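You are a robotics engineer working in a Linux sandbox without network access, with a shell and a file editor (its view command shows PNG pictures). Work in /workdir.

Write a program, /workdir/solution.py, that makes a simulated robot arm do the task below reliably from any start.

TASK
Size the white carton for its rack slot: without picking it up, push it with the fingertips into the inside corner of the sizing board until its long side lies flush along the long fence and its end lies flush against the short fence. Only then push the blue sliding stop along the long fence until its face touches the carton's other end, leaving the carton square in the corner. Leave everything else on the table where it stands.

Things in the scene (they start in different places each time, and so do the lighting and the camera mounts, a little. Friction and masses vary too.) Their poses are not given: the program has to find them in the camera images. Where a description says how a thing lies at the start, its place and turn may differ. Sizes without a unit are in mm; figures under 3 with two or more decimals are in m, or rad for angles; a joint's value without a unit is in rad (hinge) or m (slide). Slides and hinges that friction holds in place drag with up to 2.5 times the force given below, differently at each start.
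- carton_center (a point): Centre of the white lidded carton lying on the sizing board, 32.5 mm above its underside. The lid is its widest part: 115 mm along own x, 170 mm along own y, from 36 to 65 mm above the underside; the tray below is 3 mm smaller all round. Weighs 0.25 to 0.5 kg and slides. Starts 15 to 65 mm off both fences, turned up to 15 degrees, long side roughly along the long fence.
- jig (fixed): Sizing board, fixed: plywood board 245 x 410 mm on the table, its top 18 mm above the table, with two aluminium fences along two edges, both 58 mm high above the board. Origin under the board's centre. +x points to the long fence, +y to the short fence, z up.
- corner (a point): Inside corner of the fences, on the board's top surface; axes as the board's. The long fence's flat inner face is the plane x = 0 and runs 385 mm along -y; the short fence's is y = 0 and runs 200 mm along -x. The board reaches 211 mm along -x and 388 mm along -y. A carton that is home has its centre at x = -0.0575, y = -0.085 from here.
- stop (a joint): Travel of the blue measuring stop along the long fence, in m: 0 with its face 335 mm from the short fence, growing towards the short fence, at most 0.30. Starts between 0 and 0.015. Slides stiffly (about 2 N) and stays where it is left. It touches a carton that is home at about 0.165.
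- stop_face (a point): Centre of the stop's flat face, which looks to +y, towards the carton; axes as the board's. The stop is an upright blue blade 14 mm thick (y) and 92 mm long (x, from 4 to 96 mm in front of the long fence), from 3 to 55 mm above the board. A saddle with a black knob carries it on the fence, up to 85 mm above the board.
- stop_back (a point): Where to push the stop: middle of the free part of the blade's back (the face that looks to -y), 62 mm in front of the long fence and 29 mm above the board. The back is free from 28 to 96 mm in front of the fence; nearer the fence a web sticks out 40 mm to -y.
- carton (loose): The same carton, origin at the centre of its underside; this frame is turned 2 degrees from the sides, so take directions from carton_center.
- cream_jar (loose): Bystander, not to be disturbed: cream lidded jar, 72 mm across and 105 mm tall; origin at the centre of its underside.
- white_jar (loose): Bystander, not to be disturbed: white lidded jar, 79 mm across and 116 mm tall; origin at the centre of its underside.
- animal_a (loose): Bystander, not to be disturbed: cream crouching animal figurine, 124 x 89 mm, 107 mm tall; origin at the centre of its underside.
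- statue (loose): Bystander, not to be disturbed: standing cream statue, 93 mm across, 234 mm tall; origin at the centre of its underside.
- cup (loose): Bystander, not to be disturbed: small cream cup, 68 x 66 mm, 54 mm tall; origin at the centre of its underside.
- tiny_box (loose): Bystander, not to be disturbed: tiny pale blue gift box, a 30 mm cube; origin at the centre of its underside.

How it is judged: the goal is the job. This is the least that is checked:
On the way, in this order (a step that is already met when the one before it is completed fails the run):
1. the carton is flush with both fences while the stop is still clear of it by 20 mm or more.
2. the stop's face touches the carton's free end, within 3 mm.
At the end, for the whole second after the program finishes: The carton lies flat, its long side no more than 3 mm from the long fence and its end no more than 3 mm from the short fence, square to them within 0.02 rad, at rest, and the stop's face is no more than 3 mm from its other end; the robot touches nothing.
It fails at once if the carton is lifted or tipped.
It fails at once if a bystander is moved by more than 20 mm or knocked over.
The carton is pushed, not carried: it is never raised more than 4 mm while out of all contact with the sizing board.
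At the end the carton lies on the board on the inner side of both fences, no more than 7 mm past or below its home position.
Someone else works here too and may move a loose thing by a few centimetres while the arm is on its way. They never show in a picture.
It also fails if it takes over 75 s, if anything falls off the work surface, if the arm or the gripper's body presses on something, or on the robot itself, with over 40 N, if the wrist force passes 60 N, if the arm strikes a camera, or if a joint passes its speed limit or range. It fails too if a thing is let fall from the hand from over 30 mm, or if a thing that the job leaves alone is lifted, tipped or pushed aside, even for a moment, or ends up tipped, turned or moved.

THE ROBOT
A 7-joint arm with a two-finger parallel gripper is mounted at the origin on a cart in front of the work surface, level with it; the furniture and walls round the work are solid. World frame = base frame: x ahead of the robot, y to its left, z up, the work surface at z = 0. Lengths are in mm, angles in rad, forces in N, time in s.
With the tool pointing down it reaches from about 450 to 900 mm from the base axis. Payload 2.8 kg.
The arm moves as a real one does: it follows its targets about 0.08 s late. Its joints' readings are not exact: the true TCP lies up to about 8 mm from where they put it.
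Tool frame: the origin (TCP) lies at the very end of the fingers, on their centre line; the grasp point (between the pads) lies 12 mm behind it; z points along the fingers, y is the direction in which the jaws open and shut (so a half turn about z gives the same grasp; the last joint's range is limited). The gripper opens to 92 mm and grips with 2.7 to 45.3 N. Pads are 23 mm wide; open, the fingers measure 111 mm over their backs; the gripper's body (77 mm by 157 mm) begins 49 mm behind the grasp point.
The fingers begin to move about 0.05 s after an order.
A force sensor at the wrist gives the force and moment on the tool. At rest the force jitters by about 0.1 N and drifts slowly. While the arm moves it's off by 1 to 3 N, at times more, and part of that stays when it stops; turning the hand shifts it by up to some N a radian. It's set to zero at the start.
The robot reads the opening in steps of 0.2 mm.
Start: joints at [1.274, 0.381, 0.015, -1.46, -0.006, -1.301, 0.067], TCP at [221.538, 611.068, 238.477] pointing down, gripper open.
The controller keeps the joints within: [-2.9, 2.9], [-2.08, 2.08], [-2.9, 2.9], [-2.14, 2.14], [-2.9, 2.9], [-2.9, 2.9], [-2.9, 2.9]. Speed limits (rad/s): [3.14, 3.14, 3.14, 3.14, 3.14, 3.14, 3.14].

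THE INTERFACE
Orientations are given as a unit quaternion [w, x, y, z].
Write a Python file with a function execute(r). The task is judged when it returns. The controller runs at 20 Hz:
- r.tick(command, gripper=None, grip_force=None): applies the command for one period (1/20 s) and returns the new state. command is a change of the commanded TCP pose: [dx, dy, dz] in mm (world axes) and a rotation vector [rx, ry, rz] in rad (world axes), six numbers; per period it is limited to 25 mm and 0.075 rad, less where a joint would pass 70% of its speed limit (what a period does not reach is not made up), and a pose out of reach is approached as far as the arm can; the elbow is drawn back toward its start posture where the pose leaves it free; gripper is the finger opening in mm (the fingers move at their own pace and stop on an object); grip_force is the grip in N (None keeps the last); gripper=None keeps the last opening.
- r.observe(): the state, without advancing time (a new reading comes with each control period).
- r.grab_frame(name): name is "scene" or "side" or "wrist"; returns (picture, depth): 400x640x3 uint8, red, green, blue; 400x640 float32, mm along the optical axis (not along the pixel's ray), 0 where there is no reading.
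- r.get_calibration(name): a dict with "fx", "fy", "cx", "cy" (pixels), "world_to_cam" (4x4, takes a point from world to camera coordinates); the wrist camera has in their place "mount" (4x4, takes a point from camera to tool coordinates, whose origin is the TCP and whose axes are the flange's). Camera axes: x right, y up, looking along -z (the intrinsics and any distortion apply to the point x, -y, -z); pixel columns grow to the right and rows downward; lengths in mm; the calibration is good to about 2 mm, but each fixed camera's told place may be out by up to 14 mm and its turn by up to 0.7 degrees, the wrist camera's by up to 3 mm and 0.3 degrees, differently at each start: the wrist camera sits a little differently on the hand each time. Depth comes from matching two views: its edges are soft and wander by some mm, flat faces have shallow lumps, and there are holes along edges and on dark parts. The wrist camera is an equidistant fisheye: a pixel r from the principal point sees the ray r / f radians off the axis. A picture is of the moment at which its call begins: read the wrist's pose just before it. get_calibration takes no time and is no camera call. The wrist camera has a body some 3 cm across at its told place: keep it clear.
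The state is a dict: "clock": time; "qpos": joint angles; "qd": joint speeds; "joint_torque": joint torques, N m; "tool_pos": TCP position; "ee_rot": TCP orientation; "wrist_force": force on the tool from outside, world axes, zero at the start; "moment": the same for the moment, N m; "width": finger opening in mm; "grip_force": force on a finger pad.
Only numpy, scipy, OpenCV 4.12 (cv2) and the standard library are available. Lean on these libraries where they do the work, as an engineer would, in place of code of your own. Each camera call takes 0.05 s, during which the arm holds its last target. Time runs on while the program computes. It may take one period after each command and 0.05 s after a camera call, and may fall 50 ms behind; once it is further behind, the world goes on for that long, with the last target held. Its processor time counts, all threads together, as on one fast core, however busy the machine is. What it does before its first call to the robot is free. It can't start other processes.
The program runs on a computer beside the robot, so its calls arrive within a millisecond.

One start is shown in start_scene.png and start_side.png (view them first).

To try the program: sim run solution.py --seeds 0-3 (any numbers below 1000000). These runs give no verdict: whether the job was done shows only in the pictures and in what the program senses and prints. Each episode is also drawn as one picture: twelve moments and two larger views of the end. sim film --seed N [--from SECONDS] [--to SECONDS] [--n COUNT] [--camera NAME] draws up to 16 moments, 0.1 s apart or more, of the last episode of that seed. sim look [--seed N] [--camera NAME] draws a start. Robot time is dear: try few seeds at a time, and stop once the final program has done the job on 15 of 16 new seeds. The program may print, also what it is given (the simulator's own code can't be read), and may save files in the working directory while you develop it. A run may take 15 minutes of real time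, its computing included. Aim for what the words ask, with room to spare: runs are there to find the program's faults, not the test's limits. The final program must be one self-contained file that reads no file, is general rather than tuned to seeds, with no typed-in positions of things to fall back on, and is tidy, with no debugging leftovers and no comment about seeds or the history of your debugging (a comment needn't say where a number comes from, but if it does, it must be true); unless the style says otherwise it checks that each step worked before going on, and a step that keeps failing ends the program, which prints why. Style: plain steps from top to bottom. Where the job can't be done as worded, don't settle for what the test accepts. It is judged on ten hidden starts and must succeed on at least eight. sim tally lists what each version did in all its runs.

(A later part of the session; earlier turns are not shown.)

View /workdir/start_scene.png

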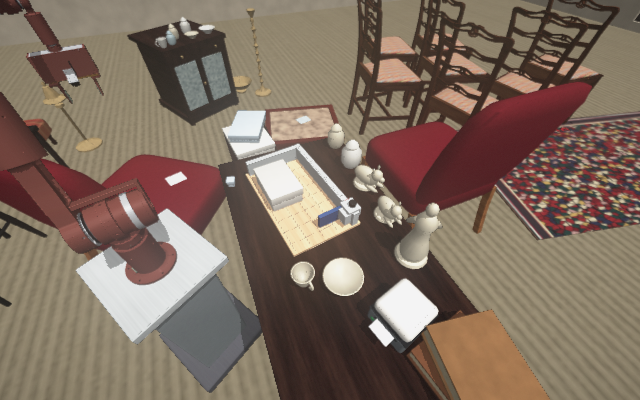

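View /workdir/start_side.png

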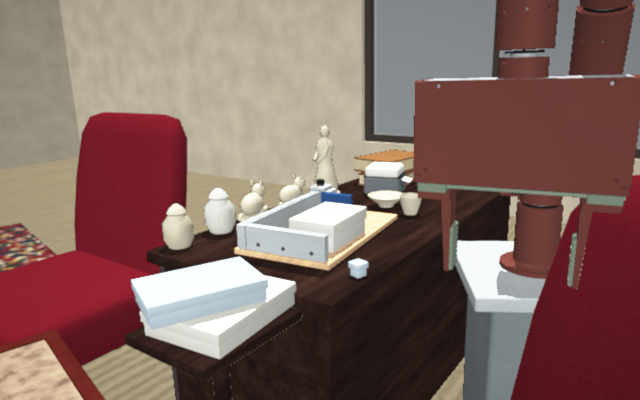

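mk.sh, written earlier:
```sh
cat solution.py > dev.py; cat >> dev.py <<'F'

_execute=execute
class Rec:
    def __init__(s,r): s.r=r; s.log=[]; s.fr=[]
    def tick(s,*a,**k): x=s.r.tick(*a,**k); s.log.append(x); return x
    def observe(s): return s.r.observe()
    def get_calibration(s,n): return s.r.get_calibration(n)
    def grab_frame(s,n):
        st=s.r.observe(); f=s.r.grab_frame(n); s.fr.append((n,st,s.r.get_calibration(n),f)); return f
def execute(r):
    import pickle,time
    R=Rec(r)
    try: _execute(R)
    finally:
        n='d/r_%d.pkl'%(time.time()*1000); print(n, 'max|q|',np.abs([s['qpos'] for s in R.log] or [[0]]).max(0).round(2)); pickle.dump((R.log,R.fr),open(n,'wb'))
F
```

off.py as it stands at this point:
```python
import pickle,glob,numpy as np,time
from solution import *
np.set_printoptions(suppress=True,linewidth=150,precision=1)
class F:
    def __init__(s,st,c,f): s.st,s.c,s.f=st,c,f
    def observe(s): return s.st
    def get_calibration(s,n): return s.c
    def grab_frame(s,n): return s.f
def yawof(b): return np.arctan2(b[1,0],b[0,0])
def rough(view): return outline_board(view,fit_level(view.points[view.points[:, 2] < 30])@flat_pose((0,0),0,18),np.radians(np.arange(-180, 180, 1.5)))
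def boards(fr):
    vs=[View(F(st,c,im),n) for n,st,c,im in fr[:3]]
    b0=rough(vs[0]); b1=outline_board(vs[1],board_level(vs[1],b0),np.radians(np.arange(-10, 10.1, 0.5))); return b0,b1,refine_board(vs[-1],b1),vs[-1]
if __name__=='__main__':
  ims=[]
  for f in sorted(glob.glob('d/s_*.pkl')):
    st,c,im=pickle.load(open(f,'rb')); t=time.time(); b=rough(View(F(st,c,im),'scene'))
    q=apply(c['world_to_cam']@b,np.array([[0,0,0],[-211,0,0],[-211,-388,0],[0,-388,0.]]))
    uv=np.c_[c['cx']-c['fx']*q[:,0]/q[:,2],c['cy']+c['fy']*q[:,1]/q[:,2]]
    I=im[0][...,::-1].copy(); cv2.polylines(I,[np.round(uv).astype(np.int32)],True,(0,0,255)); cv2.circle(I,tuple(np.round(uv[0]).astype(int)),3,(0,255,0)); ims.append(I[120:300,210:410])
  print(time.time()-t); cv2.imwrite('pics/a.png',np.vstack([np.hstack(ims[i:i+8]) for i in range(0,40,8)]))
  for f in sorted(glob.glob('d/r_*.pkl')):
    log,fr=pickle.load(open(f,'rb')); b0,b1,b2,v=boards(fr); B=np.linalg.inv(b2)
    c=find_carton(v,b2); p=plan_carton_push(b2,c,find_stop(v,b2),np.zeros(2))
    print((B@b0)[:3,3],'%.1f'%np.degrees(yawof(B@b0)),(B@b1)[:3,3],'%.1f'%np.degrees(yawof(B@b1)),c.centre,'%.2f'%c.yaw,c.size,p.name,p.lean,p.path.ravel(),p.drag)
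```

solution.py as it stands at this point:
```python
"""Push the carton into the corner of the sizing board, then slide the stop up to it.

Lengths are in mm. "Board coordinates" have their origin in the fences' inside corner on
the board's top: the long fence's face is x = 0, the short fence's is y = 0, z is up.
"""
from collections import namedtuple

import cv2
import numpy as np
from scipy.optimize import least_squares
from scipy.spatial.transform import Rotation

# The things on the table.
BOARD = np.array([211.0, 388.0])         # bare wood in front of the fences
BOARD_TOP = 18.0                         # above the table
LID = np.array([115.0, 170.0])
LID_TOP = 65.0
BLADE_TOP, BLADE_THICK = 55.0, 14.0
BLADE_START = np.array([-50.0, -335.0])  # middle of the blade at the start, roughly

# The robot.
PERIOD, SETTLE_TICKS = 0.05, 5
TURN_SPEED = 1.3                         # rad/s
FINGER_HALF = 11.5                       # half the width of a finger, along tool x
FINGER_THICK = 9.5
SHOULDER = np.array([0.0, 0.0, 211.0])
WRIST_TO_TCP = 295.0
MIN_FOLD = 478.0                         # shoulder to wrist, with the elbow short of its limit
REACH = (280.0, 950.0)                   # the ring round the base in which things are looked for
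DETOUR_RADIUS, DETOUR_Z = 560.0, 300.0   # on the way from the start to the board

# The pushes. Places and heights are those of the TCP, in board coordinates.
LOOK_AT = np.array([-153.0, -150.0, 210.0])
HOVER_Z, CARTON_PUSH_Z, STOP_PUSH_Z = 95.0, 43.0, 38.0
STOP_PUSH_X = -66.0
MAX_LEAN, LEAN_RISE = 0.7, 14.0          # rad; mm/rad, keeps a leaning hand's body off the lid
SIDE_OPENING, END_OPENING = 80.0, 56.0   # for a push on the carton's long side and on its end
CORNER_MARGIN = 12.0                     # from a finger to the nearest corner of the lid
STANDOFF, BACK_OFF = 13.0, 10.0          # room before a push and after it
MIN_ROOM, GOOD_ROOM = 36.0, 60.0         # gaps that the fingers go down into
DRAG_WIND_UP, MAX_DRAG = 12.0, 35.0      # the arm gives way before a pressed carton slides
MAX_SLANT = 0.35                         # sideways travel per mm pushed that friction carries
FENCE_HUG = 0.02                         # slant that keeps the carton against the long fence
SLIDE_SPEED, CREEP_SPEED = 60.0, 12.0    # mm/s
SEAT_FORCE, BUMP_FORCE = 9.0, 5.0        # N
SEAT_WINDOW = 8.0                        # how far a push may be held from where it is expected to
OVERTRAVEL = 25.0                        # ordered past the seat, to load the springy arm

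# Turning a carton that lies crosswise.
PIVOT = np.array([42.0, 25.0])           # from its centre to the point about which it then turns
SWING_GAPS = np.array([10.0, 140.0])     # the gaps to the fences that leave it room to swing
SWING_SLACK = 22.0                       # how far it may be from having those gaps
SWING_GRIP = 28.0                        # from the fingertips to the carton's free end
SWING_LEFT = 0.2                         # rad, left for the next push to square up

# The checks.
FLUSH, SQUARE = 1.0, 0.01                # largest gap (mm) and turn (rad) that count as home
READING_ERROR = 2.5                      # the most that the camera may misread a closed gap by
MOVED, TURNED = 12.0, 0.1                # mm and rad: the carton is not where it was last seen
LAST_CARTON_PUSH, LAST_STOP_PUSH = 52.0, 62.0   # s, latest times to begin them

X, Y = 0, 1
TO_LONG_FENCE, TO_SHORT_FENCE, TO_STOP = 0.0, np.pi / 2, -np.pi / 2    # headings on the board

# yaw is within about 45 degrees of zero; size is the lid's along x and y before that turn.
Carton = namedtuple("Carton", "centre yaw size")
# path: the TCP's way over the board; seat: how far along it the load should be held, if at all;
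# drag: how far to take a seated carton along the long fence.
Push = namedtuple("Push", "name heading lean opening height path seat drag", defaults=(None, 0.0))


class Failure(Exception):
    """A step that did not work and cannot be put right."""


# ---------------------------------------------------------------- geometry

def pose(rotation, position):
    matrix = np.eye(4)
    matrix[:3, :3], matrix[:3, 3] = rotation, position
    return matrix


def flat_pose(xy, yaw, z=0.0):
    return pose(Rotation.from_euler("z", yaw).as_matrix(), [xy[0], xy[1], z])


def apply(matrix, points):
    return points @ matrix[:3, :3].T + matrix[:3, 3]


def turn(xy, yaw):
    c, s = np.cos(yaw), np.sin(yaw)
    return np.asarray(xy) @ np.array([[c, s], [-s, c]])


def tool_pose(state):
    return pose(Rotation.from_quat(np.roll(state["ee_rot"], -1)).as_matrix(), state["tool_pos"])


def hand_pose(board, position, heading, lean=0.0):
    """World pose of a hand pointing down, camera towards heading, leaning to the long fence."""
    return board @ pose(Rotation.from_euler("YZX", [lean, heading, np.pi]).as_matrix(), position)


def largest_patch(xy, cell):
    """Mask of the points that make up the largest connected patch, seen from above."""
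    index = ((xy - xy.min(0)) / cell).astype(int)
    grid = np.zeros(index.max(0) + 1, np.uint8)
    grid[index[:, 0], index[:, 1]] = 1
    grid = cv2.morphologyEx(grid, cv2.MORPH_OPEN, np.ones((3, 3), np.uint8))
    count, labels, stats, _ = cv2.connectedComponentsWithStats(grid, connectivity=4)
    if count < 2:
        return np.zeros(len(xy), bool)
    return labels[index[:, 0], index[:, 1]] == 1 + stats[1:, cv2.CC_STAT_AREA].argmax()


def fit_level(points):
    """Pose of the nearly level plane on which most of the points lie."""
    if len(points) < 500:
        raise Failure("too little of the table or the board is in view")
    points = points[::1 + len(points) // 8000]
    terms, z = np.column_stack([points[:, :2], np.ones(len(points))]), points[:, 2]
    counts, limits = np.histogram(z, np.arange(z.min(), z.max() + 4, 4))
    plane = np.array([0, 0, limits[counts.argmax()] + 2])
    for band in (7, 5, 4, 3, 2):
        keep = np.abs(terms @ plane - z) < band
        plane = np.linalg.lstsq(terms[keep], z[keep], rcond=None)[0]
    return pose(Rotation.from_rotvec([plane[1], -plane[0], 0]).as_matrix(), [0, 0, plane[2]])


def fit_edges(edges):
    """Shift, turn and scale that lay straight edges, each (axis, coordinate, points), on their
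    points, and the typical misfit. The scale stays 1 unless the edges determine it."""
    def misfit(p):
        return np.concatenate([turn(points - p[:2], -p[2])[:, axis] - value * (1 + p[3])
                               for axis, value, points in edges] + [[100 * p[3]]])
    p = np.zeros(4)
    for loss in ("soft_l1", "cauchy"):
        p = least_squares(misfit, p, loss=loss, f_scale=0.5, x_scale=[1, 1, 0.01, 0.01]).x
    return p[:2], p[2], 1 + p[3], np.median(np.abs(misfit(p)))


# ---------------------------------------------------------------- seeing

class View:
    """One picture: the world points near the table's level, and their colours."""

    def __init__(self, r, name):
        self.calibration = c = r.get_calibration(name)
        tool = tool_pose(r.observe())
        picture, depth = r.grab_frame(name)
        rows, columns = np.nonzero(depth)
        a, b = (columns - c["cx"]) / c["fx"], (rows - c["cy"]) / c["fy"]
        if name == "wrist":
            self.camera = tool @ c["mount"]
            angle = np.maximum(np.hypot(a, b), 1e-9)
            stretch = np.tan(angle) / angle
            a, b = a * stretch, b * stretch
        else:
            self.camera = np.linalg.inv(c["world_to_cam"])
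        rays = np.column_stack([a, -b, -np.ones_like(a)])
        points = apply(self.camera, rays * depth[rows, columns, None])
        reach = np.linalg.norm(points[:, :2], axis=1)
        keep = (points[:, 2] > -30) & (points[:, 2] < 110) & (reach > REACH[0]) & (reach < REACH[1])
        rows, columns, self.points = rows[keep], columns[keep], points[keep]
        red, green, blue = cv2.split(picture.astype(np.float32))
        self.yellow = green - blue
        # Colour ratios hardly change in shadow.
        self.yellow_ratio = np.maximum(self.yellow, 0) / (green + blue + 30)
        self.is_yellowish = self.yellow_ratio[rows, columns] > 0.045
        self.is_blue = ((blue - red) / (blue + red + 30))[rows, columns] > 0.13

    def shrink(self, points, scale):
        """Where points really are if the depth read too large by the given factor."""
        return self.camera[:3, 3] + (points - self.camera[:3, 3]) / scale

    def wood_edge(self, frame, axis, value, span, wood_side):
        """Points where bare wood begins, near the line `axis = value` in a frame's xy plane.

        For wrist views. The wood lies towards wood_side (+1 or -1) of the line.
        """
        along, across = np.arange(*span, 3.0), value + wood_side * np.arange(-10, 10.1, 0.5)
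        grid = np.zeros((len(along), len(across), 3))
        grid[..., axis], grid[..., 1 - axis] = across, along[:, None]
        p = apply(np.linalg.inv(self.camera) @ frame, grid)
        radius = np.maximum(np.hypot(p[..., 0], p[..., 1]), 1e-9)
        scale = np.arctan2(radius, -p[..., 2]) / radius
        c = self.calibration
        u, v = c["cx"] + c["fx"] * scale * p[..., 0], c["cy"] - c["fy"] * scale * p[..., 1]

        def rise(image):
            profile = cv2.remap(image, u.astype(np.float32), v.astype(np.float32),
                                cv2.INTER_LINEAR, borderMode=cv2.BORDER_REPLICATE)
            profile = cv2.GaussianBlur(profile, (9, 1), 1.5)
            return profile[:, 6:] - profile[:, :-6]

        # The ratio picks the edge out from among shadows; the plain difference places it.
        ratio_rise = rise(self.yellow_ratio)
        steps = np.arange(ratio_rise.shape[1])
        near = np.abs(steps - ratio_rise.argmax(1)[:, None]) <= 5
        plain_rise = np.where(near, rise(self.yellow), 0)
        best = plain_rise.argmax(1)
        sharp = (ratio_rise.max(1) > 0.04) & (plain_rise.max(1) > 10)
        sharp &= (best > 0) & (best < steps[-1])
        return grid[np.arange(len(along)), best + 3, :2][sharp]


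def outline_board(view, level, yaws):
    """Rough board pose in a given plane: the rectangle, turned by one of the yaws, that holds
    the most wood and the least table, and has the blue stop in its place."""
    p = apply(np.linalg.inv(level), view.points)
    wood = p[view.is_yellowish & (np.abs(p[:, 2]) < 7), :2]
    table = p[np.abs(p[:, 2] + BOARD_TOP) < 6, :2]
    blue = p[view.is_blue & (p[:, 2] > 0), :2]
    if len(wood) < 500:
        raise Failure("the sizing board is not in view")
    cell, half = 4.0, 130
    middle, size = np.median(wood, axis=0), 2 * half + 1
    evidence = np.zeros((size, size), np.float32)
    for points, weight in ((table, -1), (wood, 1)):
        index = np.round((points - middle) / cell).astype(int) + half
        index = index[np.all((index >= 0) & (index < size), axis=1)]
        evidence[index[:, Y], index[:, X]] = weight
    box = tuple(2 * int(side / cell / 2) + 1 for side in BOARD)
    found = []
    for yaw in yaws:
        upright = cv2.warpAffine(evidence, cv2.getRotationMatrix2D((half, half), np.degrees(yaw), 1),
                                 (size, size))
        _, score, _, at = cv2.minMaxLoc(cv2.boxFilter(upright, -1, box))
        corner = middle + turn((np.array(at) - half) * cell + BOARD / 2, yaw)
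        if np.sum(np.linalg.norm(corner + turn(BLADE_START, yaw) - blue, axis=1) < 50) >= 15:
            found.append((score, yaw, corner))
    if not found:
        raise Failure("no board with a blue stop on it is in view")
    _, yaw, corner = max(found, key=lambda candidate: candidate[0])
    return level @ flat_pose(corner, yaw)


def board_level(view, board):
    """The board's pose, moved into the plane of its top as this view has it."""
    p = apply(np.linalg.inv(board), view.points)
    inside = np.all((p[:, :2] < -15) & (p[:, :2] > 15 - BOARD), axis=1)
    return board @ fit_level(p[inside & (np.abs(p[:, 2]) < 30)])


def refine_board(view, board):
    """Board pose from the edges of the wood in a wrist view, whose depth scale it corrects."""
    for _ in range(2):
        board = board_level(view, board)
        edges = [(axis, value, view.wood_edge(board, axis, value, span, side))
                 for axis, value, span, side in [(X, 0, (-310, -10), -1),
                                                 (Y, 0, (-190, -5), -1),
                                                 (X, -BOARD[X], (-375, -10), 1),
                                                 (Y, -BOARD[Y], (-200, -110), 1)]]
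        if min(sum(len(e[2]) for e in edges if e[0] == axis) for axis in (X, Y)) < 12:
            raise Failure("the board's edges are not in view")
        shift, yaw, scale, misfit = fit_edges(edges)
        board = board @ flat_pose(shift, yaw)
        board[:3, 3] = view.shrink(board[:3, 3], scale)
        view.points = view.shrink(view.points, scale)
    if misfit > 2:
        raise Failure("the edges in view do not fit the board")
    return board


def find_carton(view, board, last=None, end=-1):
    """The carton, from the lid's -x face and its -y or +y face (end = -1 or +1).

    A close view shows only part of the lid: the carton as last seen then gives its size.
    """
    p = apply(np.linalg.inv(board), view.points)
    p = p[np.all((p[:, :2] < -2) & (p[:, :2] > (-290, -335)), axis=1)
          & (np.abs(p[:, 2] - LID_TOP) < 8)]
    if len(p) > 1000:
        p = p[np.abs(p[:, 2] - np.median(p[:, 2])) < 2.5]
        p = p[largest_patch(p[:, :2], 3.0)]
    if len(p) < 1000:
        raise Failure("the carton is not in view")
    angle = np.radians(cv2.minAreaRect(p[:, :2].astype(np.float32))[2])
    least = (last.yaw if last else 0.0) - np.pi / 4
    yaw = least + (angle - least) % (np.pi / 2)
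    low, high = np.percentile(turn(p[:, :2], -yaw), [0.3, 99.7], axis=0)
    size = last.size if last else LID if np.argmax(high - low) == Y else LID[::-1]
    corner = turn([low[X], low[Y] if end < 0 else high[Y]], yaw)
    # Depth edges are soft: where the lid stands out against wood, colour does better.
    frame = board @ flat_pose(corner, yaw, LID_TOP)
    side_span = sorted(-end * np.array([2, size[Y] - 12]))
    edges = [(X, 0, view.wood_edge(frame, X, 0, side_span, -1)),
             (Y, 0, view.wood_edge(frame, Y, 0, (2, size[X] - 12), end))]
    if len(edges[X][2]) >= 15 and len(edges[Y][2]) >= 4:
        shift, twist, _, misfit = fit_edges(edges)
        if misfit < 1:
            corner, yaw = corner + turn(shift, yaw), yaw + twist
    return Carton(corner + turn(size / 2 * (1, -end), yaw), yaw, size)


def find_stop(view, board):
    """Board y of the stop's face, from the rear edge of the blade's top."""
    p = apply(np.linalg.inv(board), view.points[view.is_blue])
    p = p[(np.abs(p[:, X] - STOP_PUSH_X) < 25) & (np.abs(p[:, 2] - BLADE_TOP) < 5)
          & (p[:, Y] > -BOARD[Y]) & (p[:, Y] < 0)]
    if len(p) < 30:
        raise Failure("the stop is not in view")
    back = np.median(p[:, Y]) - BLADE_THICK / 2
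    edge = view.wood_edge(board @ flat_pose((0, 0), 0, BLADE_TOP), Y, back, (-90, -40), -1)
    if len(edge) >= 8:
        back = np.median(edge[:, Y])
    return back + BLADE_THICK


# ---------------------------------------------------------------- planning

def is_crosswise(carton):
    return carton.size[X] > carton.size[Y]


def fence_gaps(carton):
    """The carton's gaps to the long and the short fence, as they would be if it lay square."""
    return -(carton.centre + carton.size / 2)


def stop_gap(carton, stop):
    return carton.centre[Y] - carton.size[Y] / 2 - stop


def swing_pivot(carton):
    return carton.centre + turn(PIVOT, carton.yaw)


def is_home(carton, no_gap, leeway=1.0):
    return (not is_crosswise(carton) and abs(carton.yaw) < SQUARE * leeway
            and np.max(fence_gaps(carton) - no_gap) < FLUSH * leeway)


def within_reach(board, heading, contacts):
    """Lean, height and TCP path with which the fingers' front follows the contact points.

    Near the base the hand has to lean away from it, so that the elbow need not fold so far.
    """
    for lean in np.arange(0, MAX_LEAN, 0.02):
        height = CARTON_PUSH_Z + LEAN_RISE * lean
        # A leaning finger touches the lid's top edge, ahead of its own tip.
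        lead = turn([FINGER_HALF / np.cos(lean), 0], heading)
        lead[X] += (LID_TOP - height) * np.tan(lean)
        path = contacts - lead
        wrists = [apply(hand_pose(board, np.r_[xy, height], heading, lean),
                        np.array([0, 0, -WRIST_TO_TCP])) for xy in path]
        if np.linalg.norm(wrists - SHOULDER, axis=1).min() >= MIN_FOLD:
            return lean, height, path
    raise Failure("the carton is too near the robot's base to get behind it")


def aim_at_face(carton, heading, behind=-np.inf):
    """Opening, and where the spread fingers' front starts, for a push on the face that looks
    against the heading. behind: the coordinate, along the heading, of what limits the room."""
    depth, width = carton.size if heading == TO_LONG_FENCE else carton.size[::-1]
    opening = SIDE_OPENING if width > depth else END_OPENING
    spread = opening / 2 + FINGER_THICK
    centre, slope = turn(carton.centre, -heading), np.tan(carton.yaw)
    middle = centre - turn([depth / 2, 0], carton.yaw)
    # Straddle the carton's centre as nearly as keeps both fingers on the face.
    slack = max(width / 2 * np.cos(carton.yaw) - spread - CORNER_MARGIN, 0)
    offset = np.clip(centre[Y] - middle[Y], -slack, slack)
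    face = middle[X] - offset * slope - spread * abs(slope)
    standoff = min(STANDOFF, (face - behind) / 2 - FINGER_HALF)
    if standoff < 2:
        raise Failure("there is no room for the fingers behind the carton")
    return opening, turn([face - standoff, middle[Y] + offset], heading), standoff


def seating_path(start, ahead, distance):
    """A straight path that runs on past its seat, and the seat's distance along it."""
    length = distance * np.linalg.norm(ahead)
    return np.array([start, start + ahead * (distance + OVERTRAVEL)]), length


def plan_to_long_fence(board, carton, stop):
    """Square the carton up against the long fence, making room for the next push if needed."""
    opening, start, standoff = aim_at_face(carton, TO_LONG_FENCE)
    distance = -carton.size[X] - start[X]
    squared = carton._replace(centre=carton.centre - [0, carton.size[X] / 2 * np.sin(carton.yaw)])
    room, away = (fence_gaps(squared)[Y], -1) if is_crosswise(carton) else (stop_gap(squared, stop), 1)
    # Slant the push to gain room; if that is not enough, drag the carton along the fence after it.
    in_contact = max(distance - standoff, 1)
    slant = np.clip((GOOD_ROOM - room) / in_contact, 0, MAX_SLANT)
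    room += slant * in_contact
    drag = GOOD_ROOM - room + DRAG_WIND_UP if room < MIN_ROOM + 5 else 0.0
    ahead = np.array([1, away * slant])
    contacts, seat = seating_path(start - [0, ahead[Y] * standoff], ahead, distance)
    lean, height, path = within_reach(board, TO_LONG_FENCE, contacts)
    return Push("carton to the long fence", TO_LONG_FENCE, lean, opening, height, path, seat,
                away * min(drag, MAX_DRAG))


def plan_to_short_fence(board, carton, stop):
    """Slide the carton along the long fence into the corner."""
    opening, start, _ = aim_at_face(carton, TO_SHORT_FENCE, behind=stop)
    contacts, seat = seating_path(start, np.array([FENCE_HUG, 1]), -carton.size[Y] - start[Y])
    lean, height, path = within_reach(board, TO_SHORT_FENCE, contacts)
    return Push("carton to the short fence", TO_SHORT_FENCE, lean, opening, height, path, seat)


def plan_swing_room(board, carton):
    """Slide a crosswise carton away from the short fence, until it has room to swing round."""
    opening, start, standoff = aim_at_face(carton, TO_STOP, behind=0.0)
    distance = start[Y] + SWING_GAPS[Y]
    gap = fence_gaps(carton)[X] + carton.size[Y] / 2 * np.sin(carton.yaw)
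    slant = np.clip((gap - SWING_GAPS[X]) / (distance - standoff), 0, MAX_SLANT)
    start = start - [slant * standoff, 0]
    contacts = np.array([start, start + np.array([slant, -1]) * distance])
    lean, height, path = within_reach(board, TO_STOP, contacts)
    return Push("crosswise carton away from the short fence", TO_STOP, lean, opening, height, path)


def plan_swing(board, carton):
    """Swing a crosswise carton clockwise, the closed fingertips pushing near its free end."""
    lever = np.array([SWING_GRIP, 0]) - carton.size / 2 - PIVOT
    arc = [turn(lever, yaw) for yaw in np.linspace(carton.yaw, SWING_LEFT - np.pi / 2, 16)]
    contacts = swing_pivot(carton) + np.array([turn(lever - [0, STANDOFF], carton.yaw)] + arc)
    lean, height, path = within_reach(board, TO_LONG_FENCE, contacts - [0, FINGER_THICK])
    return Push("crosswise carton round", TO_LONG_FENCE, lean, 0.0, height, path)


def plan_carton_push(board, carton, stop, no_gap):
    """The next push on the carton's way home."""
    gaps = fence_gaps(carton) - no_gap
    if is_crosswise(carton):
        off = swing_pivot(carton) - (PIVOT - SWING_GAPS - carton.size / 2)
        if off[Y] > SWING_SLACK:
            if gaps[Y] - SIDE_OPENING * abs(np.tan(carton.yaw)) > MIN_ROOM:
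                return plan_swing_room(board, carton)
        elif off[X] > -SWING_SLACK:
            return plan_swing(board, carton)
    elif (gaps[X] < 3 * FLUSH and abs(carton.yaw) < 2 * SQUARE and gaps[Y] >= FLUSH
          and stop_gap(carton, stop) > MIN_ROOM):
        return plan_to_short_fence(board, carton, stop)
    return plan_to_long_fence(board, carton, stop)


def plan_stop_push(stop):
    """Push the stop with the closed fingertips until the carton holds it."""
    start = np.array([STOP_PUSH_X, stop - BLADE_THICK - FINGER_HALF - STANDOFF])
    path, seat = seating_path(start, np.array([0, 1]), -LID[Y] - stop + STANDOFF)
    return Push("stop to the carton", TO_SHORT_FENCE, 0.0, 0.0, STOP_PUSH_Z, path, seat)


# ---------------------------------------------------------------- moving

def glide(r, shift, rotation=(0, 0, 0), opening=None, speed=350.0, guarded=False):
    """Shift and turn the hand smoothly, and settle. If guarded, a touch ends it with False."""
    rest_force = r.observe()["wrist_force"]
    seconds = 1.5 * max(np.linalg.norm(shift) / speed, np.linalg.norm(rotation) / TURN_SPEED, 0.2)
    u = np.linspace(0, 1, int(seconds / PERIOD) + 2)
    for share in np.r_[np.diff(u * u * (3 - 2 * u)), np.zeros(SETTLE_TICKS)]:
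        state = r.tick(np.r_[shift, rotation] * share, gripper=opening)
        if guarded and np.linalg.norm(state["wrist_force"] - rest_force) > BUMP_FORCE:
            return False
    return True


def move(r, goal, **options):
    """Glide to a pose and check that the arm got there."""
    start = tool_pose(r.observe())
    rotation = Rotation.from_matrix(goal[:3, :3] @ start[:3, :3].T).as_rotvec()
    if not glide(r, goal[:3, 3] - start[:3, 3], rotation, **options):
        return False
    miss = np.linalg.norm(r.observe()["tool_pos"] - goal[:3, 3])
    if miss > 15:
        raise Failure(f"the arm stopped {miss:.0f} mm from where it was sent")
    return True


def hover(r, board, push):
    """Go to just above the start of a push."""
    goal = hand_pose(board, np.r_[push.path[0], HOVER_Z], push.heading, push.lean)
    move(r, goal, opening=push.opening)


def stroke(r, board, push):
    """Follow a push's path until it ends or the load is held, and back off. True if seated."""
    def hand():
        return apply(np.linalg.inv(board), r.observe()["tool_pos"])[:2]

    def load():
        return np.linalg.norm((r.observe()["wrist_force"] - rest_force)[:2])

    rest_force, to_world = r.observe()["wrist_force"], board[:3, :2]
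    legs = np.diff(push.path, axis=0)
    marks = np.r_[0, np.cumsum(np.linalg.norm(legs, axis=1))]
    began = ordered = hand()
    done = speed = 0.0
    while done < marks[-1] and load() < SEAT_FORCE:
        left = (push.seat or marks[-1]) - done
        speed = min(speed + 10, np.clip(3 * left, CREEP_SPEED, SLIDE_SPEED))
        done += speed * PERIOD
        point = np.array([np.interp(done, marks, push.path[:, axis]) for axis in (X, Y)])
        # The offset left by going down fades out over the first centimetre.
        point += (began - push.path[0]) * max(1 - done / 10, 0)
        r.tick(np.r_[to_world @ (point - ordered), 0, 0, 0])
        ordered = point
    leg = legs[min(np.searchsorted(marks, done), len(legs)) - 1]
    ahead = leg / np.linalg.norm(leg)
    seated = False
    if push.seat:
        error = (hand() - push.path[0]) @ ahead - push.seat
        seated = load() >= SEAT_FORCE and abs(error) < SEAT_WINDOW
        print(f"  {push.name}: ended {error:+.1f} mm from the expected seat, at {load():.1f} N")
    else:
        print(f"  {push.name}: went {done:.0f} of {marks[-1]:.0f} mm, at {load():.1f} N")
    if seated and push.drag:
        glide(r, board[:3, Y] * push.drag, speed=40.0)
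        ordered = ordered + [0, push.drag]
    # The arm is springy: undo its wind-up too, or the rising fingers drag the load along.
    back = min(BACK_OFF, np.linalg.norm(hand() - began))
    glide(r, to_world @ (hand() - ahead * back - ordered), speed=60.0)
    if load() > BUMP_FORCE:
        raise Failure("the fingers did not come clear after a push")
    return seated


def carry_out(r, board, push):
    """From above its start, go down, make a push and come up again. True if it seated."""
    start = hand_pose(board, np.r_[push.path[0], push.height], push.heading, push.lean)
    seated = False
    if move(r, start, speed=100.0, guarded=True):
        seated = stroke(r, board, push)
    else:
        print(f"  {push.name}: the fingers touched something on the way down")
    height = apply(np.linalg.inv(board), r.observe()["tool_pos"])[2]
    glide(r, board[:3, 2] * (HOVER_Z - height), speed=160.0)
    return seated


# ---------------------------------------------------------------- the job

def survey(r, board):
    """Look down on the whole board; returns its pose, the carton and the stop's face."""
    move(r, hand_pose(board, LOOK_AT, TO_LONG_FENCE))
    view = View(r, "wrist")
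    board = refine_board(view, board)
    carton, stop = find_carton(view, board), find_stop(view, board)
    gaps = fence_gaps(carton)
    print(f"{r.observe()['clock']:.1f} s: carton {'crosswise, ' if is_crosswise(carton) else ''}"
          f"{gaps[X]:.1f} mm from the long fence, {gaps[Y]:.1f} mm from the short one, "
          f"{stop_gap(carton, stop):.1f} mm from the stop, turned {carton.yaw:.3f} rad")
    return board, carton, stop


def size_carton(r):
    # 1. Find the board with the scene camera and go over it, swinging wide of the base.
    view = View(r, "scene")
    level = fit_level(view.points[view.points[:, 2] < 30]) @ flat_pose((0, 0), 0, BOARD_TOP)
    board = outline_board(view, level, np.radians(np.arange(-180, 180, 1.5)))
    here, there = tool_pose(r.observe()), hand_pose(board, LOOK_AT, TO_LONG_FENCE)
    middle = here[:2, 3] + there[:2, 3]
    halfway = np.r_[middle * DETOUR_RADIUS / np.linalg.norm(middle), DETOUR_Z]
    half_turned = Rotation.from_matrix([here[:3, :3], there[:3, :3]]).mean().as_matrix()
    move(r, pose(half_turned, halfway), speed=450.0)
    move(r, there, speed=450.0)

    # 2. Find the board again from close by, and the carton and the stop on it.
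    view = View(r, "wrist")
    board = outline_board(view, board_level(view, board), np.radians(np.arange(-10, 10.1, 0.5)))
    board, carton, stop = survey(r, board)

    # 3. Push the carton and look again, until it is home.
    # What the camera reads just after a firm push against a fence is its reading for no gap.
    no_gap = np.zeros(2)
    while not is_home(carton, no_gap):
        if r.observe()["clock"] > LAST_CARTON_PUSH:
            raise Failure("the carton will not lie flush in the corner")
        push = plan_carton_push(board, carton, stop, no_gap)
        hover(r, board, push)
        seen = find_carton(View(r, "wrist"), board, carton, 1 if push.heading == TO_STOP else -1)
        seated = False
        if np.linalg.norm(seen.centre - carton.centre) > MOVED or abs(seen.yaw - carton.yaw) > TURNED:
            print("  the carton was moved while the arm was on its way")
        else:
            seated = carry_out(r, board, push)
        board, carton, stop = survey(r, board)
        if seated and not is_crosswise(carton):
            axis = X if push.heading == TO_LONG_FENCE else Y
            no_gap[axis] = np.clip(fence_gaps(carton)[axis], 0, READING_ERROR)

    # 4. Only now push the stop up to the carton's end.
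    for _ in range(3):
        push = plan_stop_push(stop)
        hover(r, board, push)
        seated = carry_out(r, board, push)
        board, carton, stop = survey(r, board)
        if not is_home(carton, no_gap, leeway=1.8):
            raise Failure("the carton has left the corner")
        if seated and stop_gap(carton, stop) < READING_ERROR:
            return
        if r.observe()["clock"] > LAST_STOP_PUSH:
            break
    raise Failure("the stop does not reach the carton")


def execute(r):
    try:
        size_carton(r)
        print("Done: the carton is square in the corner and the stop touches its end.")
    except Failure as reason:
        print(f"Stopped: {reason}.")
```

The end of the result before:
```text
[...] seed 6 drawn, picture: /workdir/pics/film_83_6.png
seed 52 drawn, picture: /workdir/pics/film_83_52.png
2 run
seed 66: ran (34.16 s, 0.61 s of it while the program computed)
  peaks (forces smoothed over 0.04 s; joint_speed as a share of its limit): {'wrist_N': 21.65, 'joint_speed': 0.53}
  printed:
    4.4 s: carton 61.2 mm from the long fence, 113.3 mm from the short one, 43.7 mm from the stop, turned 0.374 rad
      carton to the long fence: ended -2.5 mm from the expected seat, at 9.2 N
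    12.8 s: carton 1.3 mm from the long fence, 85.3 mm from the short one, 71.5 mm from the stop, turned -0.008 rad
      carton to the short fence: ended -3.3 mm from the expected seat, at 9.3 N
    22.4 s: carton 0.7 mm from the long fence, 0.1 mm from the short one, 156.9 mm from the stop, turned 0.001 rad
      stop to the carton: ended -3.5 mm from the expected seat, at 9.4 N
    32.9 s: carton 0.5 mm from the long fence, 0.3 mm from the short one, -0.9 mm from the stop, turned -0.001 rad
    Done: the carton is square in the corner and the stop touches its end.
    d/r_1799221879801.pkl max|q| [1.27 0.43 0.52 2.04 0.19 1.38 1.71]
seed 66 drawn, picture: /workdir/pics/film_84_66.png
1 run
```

```bash
cd /workdir; python3 - <<'E'
s=open('solution.py').read()
def rep(a,b):
    global s
    assert s.count(a)==1,a
    s=s.replace(a,b)
a=s.index("# Turning a carton"); b=s.index("# The checks.")
s=s[:a]+'''# Swinging a carton round that lies crosswise or very askew.
PIVOT = np.array([25.0, -42.0])          # in the carton's own axes: where a swing turns it about
SWING_GRIP = 28.0                        # from the fingertips to the carton's free end
SWING_LEFT = 0.17                        # rad, left for the next push to square up
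SWING_GAPS = np.array([24.0, 140.0])     # gaps to the fences that leave a crosswise carton room
LEAST_SWING_GAPS = np.array([14.0, 115.0])
MOST_SWING_GAP = 175.0                   # to the short fence; any more would near the stop
CROSSWISE = 1.2                          # rad; a carton turned further needs those gaps
ASKEW, ASKEW_IF_JAMMED = 0.52, 0.25      # rad; a carton turned further is swung

'''+s[b:]
rep('''def swing_pivot(carton):
    return carton.centre + turn(PIVOT, carton.yaw)
''','''def total_turn(carton):
    """How far the carton's long side is turned from the long fence."""
    return carton.yaw + np.pi / 2 * is_crosswise(carton)
''')
rep('''    return (not is_crosswise(carton) and abs(carton.yaw) < SQUARE * leeway
''','''    return (abs(total_turn(carton)) < SQUARE * leeway
''')
a=s.index("def plan_swing_room"); b=s.index("def plan_stop_push")
s=s[:a]+'''def plan_swing_room(board, carton):
    """Slide a crosswise carton away from both fences, until it has room to swing round."""
    opening, start, standoff = aim_at_face(carton, TO_STOP, behind=0.0)
    gaps = fence_gaps(carton) + [carton.size[Y] / 2 * np.sin(carton.yaw), 0]
    sideways = gaps[X] - SWING_GAPS[X]
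    goal = np.clip(gaps[Y] - sideways / MAX_SLANT, SWING_GAPS[Y], MOST_SWING_GAP)
    distance = start[Y] + goal
    slant = np.clip(sideways / (distance - standoff), -MAX_SLANT, MAX_SLANT)
    start = start - [slant * standoff, 0]
    contacts = np.array([start, start + np.array([slant, -1]) * distance])
    lean, height, path = within_reach(board, TO_STOP, contacts)
    return Push("carton away from the fences", TO_STOP, lean, opening, height, path)


def plan_swing(board, carton):
    """Swing the carton nearly square, the closed fingertips pushing near its free end."""
    turned = total_turn(carton)
    mirror = np.array([1, np.sign(turned)])
    pivot = carton.centre + turn(PIVOT * mirror, turned)
    lever = (np.array([-LID[X] / 2, LID[Y] / 2 - SWING_GRIP]) - PIVOT) * mirror
    arc = [turn(lever, yaw) for yaw in np.linspace(turned, SWING_LEFT * mirror[Y], 16)]
    contacts = pivot + np.array([turn(lever - [STANDOFF, 0], turned)] + arc)
    lean, height, path = within_reach(board, TO_LONG_FENCE, contacts - [0, FINGER_THICK * mirror[Y]])
    return Push("carton round", TO_LONG_FENCE, lean, 0.0, height, path)


def plan_carton_push(board, carton, stop, no_gap, jammed):
    """The next push on the carton's way home."""
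    gaps, turned = fence_gaps(carton) - no_gap, abs(total_turn(carton))
    if turned > CROSSWISE and np.any(gaps < LEAST_SWING_GAPS) and gaps[Y] < MOST_SWING_GAP - 15:
        if gaps[Y] - SIDE_OPENING * abs(np.tan(carton.yaw)) > MIN_ROOM:
            return plan_swing_room(board, carton)
        return plan_to_long_fence(board, carton, stop)
    if turned > (ASKEW_IF_JAMMED if jammed else ASKEW):
        return plan_swing(board, carton)
    along_fence = gaps[X] < 3 * FLUSH and turned < 2 * SQUARE
    if along_fence and gaps[Y] >= FLUSH and stop_gap(carton, stop) > MIN_ROOM:
        return plan_to_short_fence(board, carton, stop)
    return plan_to_long_fence(board, carton, stop)


'''+s[b:]
rep("    no_gap = np.zeros(2)\n","    no_gap, jammed = np.zeros(2), False\n")
rep("stop, no_gap)\n        hover","stop, no_gap, jammed)\n        hover")
rep("""            seated = carry_out(r, board, push)
        board""","""            seated = carry_out(r, board, push)
            jammed = push.seat is not None and not seated
        board""")
open('solution.py','w').write(s)
E
sed -i 's/np.zeros(2))/np.zeros(2),False)/' off.py; sh mk.sh; sim run dev.py --seeds 6,13,60
```

```text
seed 6: ran (56.73 s, 0.88 s of it while the program computed)
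  peaks (forces smoothed over 0.04 s; joint_speed as a share of its limit): {'wrist_N': 17.37, 'joint_speed': 0.59}
  printed:
    4.2 s: carton crosswise, 20.8 mm from the long fence, 25.2 mm from the short one, 184.0 mm from the stop, turned 0.038 rad
      carton to the long fence: ended -0.1 mm from the expected seat, at 9.2 N
    12.0 s: carton crosswise, 1.5 mm from the long fence, 63.1 mm from the short one, 146.3 mm from the stop, turned 0.026 rad
      carton away from the fences: went 95 of 94 mm, at 2.8 N
    21.0 s: carton crosswise, 21.3 mm from the long fence, 137.6 mm from the short one, 71.3 mm from the stop, turned 0.002 rad
      carton round: went 194 of 194 mm, at 1.7 N
    29.1 s: carton 39.5 mm from the long fence, 48.9 mm from the short one, 105.1 mm from the stop, turned 0.179 rad
      carton to the long fence: ended +0.6 mm from the expected seat, at 9.5 N
    35.4 s: carton 0.6 mm from the long fence, 60.8 mm from the short one, 93.1 mm from the stop, turned 0.000 rad
      carton to the short fence: ended -1.3 mm from the expected seat, at 9.4 N
    44.4 s: carton 0.8 mm from the long fence, 0.6 mm from the short one, 153.5 mm from the stop, turned 0.000 rad
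      stop to the carton: ended -1.3 mm from the expected seat, at 9.0 N
    55.4 s: carton 0.8 mm from the long fence, 0.5 mm from the short one, -0.6 mm from the stop, turned 0.000 rad
    Done: the carton is square in the corner and the stop touches its end.
    d/r_1799222078950.pkl max|q| [1.27 0.4  0.6  2.05 0.34 1.37 2.03]
seed 13: ran (48.91 s, 0.81 s of it while the program computed)
  peaks (forces smoothed over 0.04 s; joint_speed as a share of its limit): {'wrist_N': 11.97, 'joint_speed': 0.55}
  printed:
    4.4 s: carton crosswise, 7.9 mm from the long fence, 133.0 mm from the short one, 72.7 mm from the stop, turned -0.041 rad
      carton away from the fences: went 61 of 61 mm, at 1.8 N
    12.8 s: carton crosswise, 18.4 mm from the long fence, 173.3 mm from the short one, 32.2 mm from the stop, turned -0.002 rad
      carton round: went 193 of 193 mm, at 0.2 N
    21.2 s: carton 34.4 mm from the long fence, 83.9 mm from the short one, 66.8 mm from the stop, turned 0.172 rad
      carton to the long fence: ended -1.4 mm from the expected seat, at 9.4 N
    27.2 s: carton 0.9 mm from the long fence, 92.6 mm from the short one, 57.8 mm from the stop, turned 0.006 rad
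      carton to the short fence: ended +0.5 mm from the expected seat, at 9.6 N
    36.9 s: carton 1.3 mm from the long fence, 0.6 mm from the short one, 150.1 mm from the stop, turned -0.001 rad
      stop to the carton: ended +0.4 mm from the expected seat, at 9.4 N
    47.6 s: carton 1.0 mm from the long fence, 0.8 mm from the short one, -0.9 mm from the stop, turned -0.004 rad
    Done: the carton is square in the corner and the stop touches its end.
    d/r_1799222061852.pkl max|q| [1.27 0.38 0.6  2.07 0.18 1.37 1.83]
seed 60: ran (48.57 s, 0.72 s of it while the program computed)
  peaks (forces smoothed over 0.04 s; joint_speed as a share of its limit): {'wrist_N': 13.18, 'joint_speed': 0.52}
  printed:
    4.3 s: carton crosswise, 22.4 mm from the long fence, 68.3 mm from the short one, 144.8 mm from the stop, turned 0.083 rad
      carton away from the fences: went 90 of 89 mm, at 2.6 N
    13.1 s: carton crosswise, 24.0 mm from the long fence, 138.5 mm from the short one, 74.3 mm from the stop, turned -0.006 rad
      carton round: went 193 of 193 mm, at 0.4 N
    21.4 s: carton 37.7 mm from the long fence, 46.5 mm from the short one, 111.3 mm from the stop, turned 0.178 rad
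      carton to the long fence: ended -4.9 mm from the expected seat, at 9.9 N
    27.1 s: carton 0.4 mm from the long fence, 56.8 mm from the short one, 101.0 mm from the stop, turned -0.000 rad
      carton to the short fence: ended +1.1 mm from the expected seat, at 9.7 N
    36.5 s: carton 0.4 mm from the long fence, 0.4 mm from the short one, 157.4 mm from the stop, turned 0.002 rad
      stop to the carton: ended +1.0 mm from the expected seat, at 9.1 N
    47.3 s: carton 0.3 mm from the long fence, 0.4 mm from the short one, -0.6 mm from the stop, turned -0.000 rad
    Done: the carton is square in the corner and the stop touches its end.
    d/r_1799222070752.pkl max|q| [1.27 0.42 0.5  2.09 0.14 1.37 1.93]
seed 6 drawn, picture: /workdir/pics/film_87_6.png
seed 13 drawn, picture: /workdir/pics/film_87_13.png
seed 60 drawn, picture: /workdir/pics/film_87_60.png
3 run
```

```bash
cd /workdir; sed -i 's/^SEAT_WINDOW = 8.0   /SEAT_WINDOW = 10.0  /' solution.py; sh mk.sh; cp dev.py dev2.py; cat >> dev2.py <<'E'
_fc=find_carton; N=[0]
def find_carton(view,board,last=None,end=-1):
    c=_fc(view,board,last,end); N[0]+=1
    return c._replace(centre=c.centre+[32,0]) if N[0] in (1,3,4) else c
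_g=glide; BB=[None]
_st=stroke
def stroke(r,board,push):
    global glide
    def tilt(tag):
        p=apply(np.linalg.inv(board),View(r,'wrist').points); p=p[(abs(p[:,2]-65)<5)&(p[:,0]<-8)&(p[:,1]<-8)&(p[:,1]>-250)]
        try: T=fit_level(p); print('    lid',tag,len(p),(T[:2,2]*100).round(2),np.median(p[:,2]).round(1))
        except Failure: pass
    def g(r,*a,**k):
        tilt('loaded'); x=_g(r,*a,**k); tilt('after'); return x
    glide=g
    try: return _st(r,board,push)
    finally: glide=_g
E
sim run dev2.py --seeds 66
cat > clr.py <<'E'
from off import *
import sys
for f in sys.argv[1:]:
    log,fr=pickle.load(open(f,'rb'))
    if len(log)<200: continue
    b0,b1,b2,v=boards(fr); n,st,c,(im,d)=fr[0]
    d=d.copy(); g=cv2.morphologyEx(d,cv2.MORPH_GRADIENT,np.ones((3,3))); d[g>40]=0
    vv,u=np.nonzero(d); z=d[vv,u]; P=apply(np.linalg.inv(c['world_to_cam']),np.c_[(u-c['cx'])/c['fx']*z,-(vv-c['cy'])/c['fy']*z,-z])
    P=apply(np.linalg.inv(b0),P); m=(P[:,2]>-8)&(P[:,2]<260)&(P[:,0]>-330)&(P[:,0]<250)&(P[:,1]>-600)&(P[:,1]<200)&~((P[:,0]>-222)&(P[:,0]<45)&(P[:,1]>-395)&(P[:,1]<40))
    P=apply(b2,P[m]); best=[(1e9,)]*3
    for s in log[::2]:
        q=apply(np.linalg.inv(tool_pose(s)),P)
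        for k,(cen,h) in enumerate((([0,0,-115],[38.5,78.5,54]),([0,0,-30],[11.5,s['width']/2+9.5,30]),([83,-17,-144],[16,16,16]))):
            dd=np.linalg.norm(np.maximum(abs(q-cen)-h,0),axis=1); i=dd.argmin()
            if dd[i]<best[k][0]: best[k]=(round(dd[i]),round(s['clock']),apply(np.linalg.inv(b2),P[i]).round().tolist())
    print(f[-8:],'body',best[0],'fingers',best[1],'cam',best[2])
E
python3 clr.py d/r_*.pkl
```

```text
seed 66: ran (43.07 s, 0.97 s of it while the program computed)
  peaks (forces smoothed over 0.04 s; joint_speed as a share of its limit): {'wrist_N': 43.92, 'joint_speed': 0.53}
  printed:
    4.4 s: carton 29.2 mm from the long fence, 113.3 mm from the short one, 43.7 mm from the stop, turned 0.374 rad
      the carton was moved while the arm was on its way
    6.3 s: carton 29.3 mm from the long fence, 113.4 mm from the short one, 43.9 mm from the stop, turned 0.373 rad
      carton to the long fence: the fingers touched something on the way down
    9.4 s: carton 61.3 mm from the long fence, 113.3 mm from the short one, 44.0 mm from the stop, turned 0.372 rad
      carton round: went 39 of 39 mm, at 0.7 N
        lid loaded 82665 [-0.03  0.2 ] 65.7
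        lid after 81220 [-0.01  0.21] 65.7
    15.0 s: carton 52.7 mm from the long fence, 107.0 mm from the short one, 50.3 mm from the stop, turned 0.163 rad
      carton to the long fence: ended -2.3 mm from the expected seat, at 9.1 N
        lid loaded 88515 [-0.08  0.25] 65.5
        lid after 87660 [-0.01  0.21] 65.6
    21.5 s: carton 0.4 mm from the long fence, 99.4 mm from the short one, 57.9 mm from the stop, turned -0.001 rad
      carton to the short fence: ended -3.4 mm from the expected seat, at 9.4 N
        lid loaded 68501 [0.22 0.65] 65.0
        lid after 65392 [0.17 0.67] 64.9
    31.2 s: carton 0.5 mm from the long fence, 0.1 mm from the short one, 157.1 mm from the stop, turned 0.002 rad
      stop to the carton: ended -3.6 mm from the expected seat, at 9.0 N
        lid loaded 66547 [0.25 0.77] 64.7
        lid after 63267 [0.17 0.79] 64.7
    41.7 s: carton 0.6 mm from the long fence, 0.5 mm from the short one, -1.1 mm from the stop, turned 0.002 rad
    Done: the carton is square in the corner and the stop touches its end.
    d/r_1799222222480.pkl max|q| [1.27 0.41 0.52 2.07 0.14 1.38 1.71]
seed 66 drawn, picture: /workdir/pics/film_88_66.png
1 run
5258.pkl body (126, 41, [133.0, -197.0, 50.0]) fingers (141, 16, [110.0, -220.0, -8.0]) cam (156, 10, [129.0, -187.0, 40.0])
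5680.pkl body (117, 18, [115.0, -94.0, 53.0]) fingers (118, 15, [63.0, -319.0, -5.0]) cam (146, 10, [125.0, -82.0, 83.0])
8018.pkl body (117, 16, [115.0, -94.0, 53.0]) fingers (118, 14, [63.0, -319.0, -5.0]) cam (146, 8, [125.0, -82.0, 83.0])
9019.pkl body (82, 24, [-120.0, -454.0, 34.0]) fingers (41, 6, [-268.0, -94.0, 12.0]) cam (158, 9, [139.0, -121.0, 79.0])
8808.pkl body (125, 16, [133.0, -197.0, 50.0]) fingers (139, 16, [111.0, -212.0, -5.0]) cam (156, 9, [129.0, -187.0, 40.0])
3563.pkl body (70, 23, [-139.0, -430.0, 33.0]) fingers (69, 23, [-40.0, -439.0, 1.0]) cam (187, 8, [180.0, -63.0, 57.0])
3847.pkl body (94, 17, [103.0, -116.0, 64.0]) fingers (115, 6, [-309.0, -38.0, 5.0]) cam (146, 9, [115.0, -111.0, 90.0])
1173.pkl body (89, 25, [91.0, -428.0, 65.0]) fingers (104, 17, [73.0, -227.0, -3.0]) cam (143, 9, [109.0, -116.0, 72.0])
8241.pkl body (80, 42, [-184.0, -434.0, 34.0]) fingers (101, 20, [-252.0, 2.0, 13.0]) cam (180, 27, [175.0, -120.0, 71.0])
3351.pkl body (85, 23, [-203.0, -427.0, 32.0]) fingers (103, 23, [-213.0, -422.0, 30.0]) cam (169, 29, [98.0, 20.0, 86.0])
3847.pkl body (70, 32, [-145.0, -435.0, 35.0]) fingers (49, 31, [-42.0, -420.0, 11.0]) cam (162, 17, [126.0, -17.0, 81.0])
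3999.pkl body (98, 23, [-113.0, -433.0, 31.0]) fingers (52, 30, [-248.0, -1.0, 12.0]) cam (188, 35, [-248.0, -1.0, 12.0])
9801.pkl body (89, 26, [91.0, -428.0, 65.0]) fingers (104, 19, [72.0, -222.0, -7.0]) cam (141, 10, [109.0, -116.0, 72.0])
1852.pkl body (72, 15, [-135.0, -421.0, 31.0]) fingers (75, 40, [-130.0, -422.0, 30.0]) cam (173, 15, [-130.0, -422.0, 30.0])
0752.pkl body (78, 33, [93.0, -167.0, 69.0]) fingers (94, 7, [-197.0, 42.0, -6.0]) cam (160, 25, [98.0, -166.0, 76.0])
8950.pkl body (76, 48, [-120.0, -434.0, 31.0]) fingers (59, 7, [-248.0, -1.0, 12.0]) cam (185, 33, [168.0, -92.0, 52.0])
2480.pkl body (89, 35, [91.0, -428.0, 65.0]) fingers (104, 28, [72.0, -222.0, -7.0]) cam (157, 19, [109.0, -116.0, 72.0])
```

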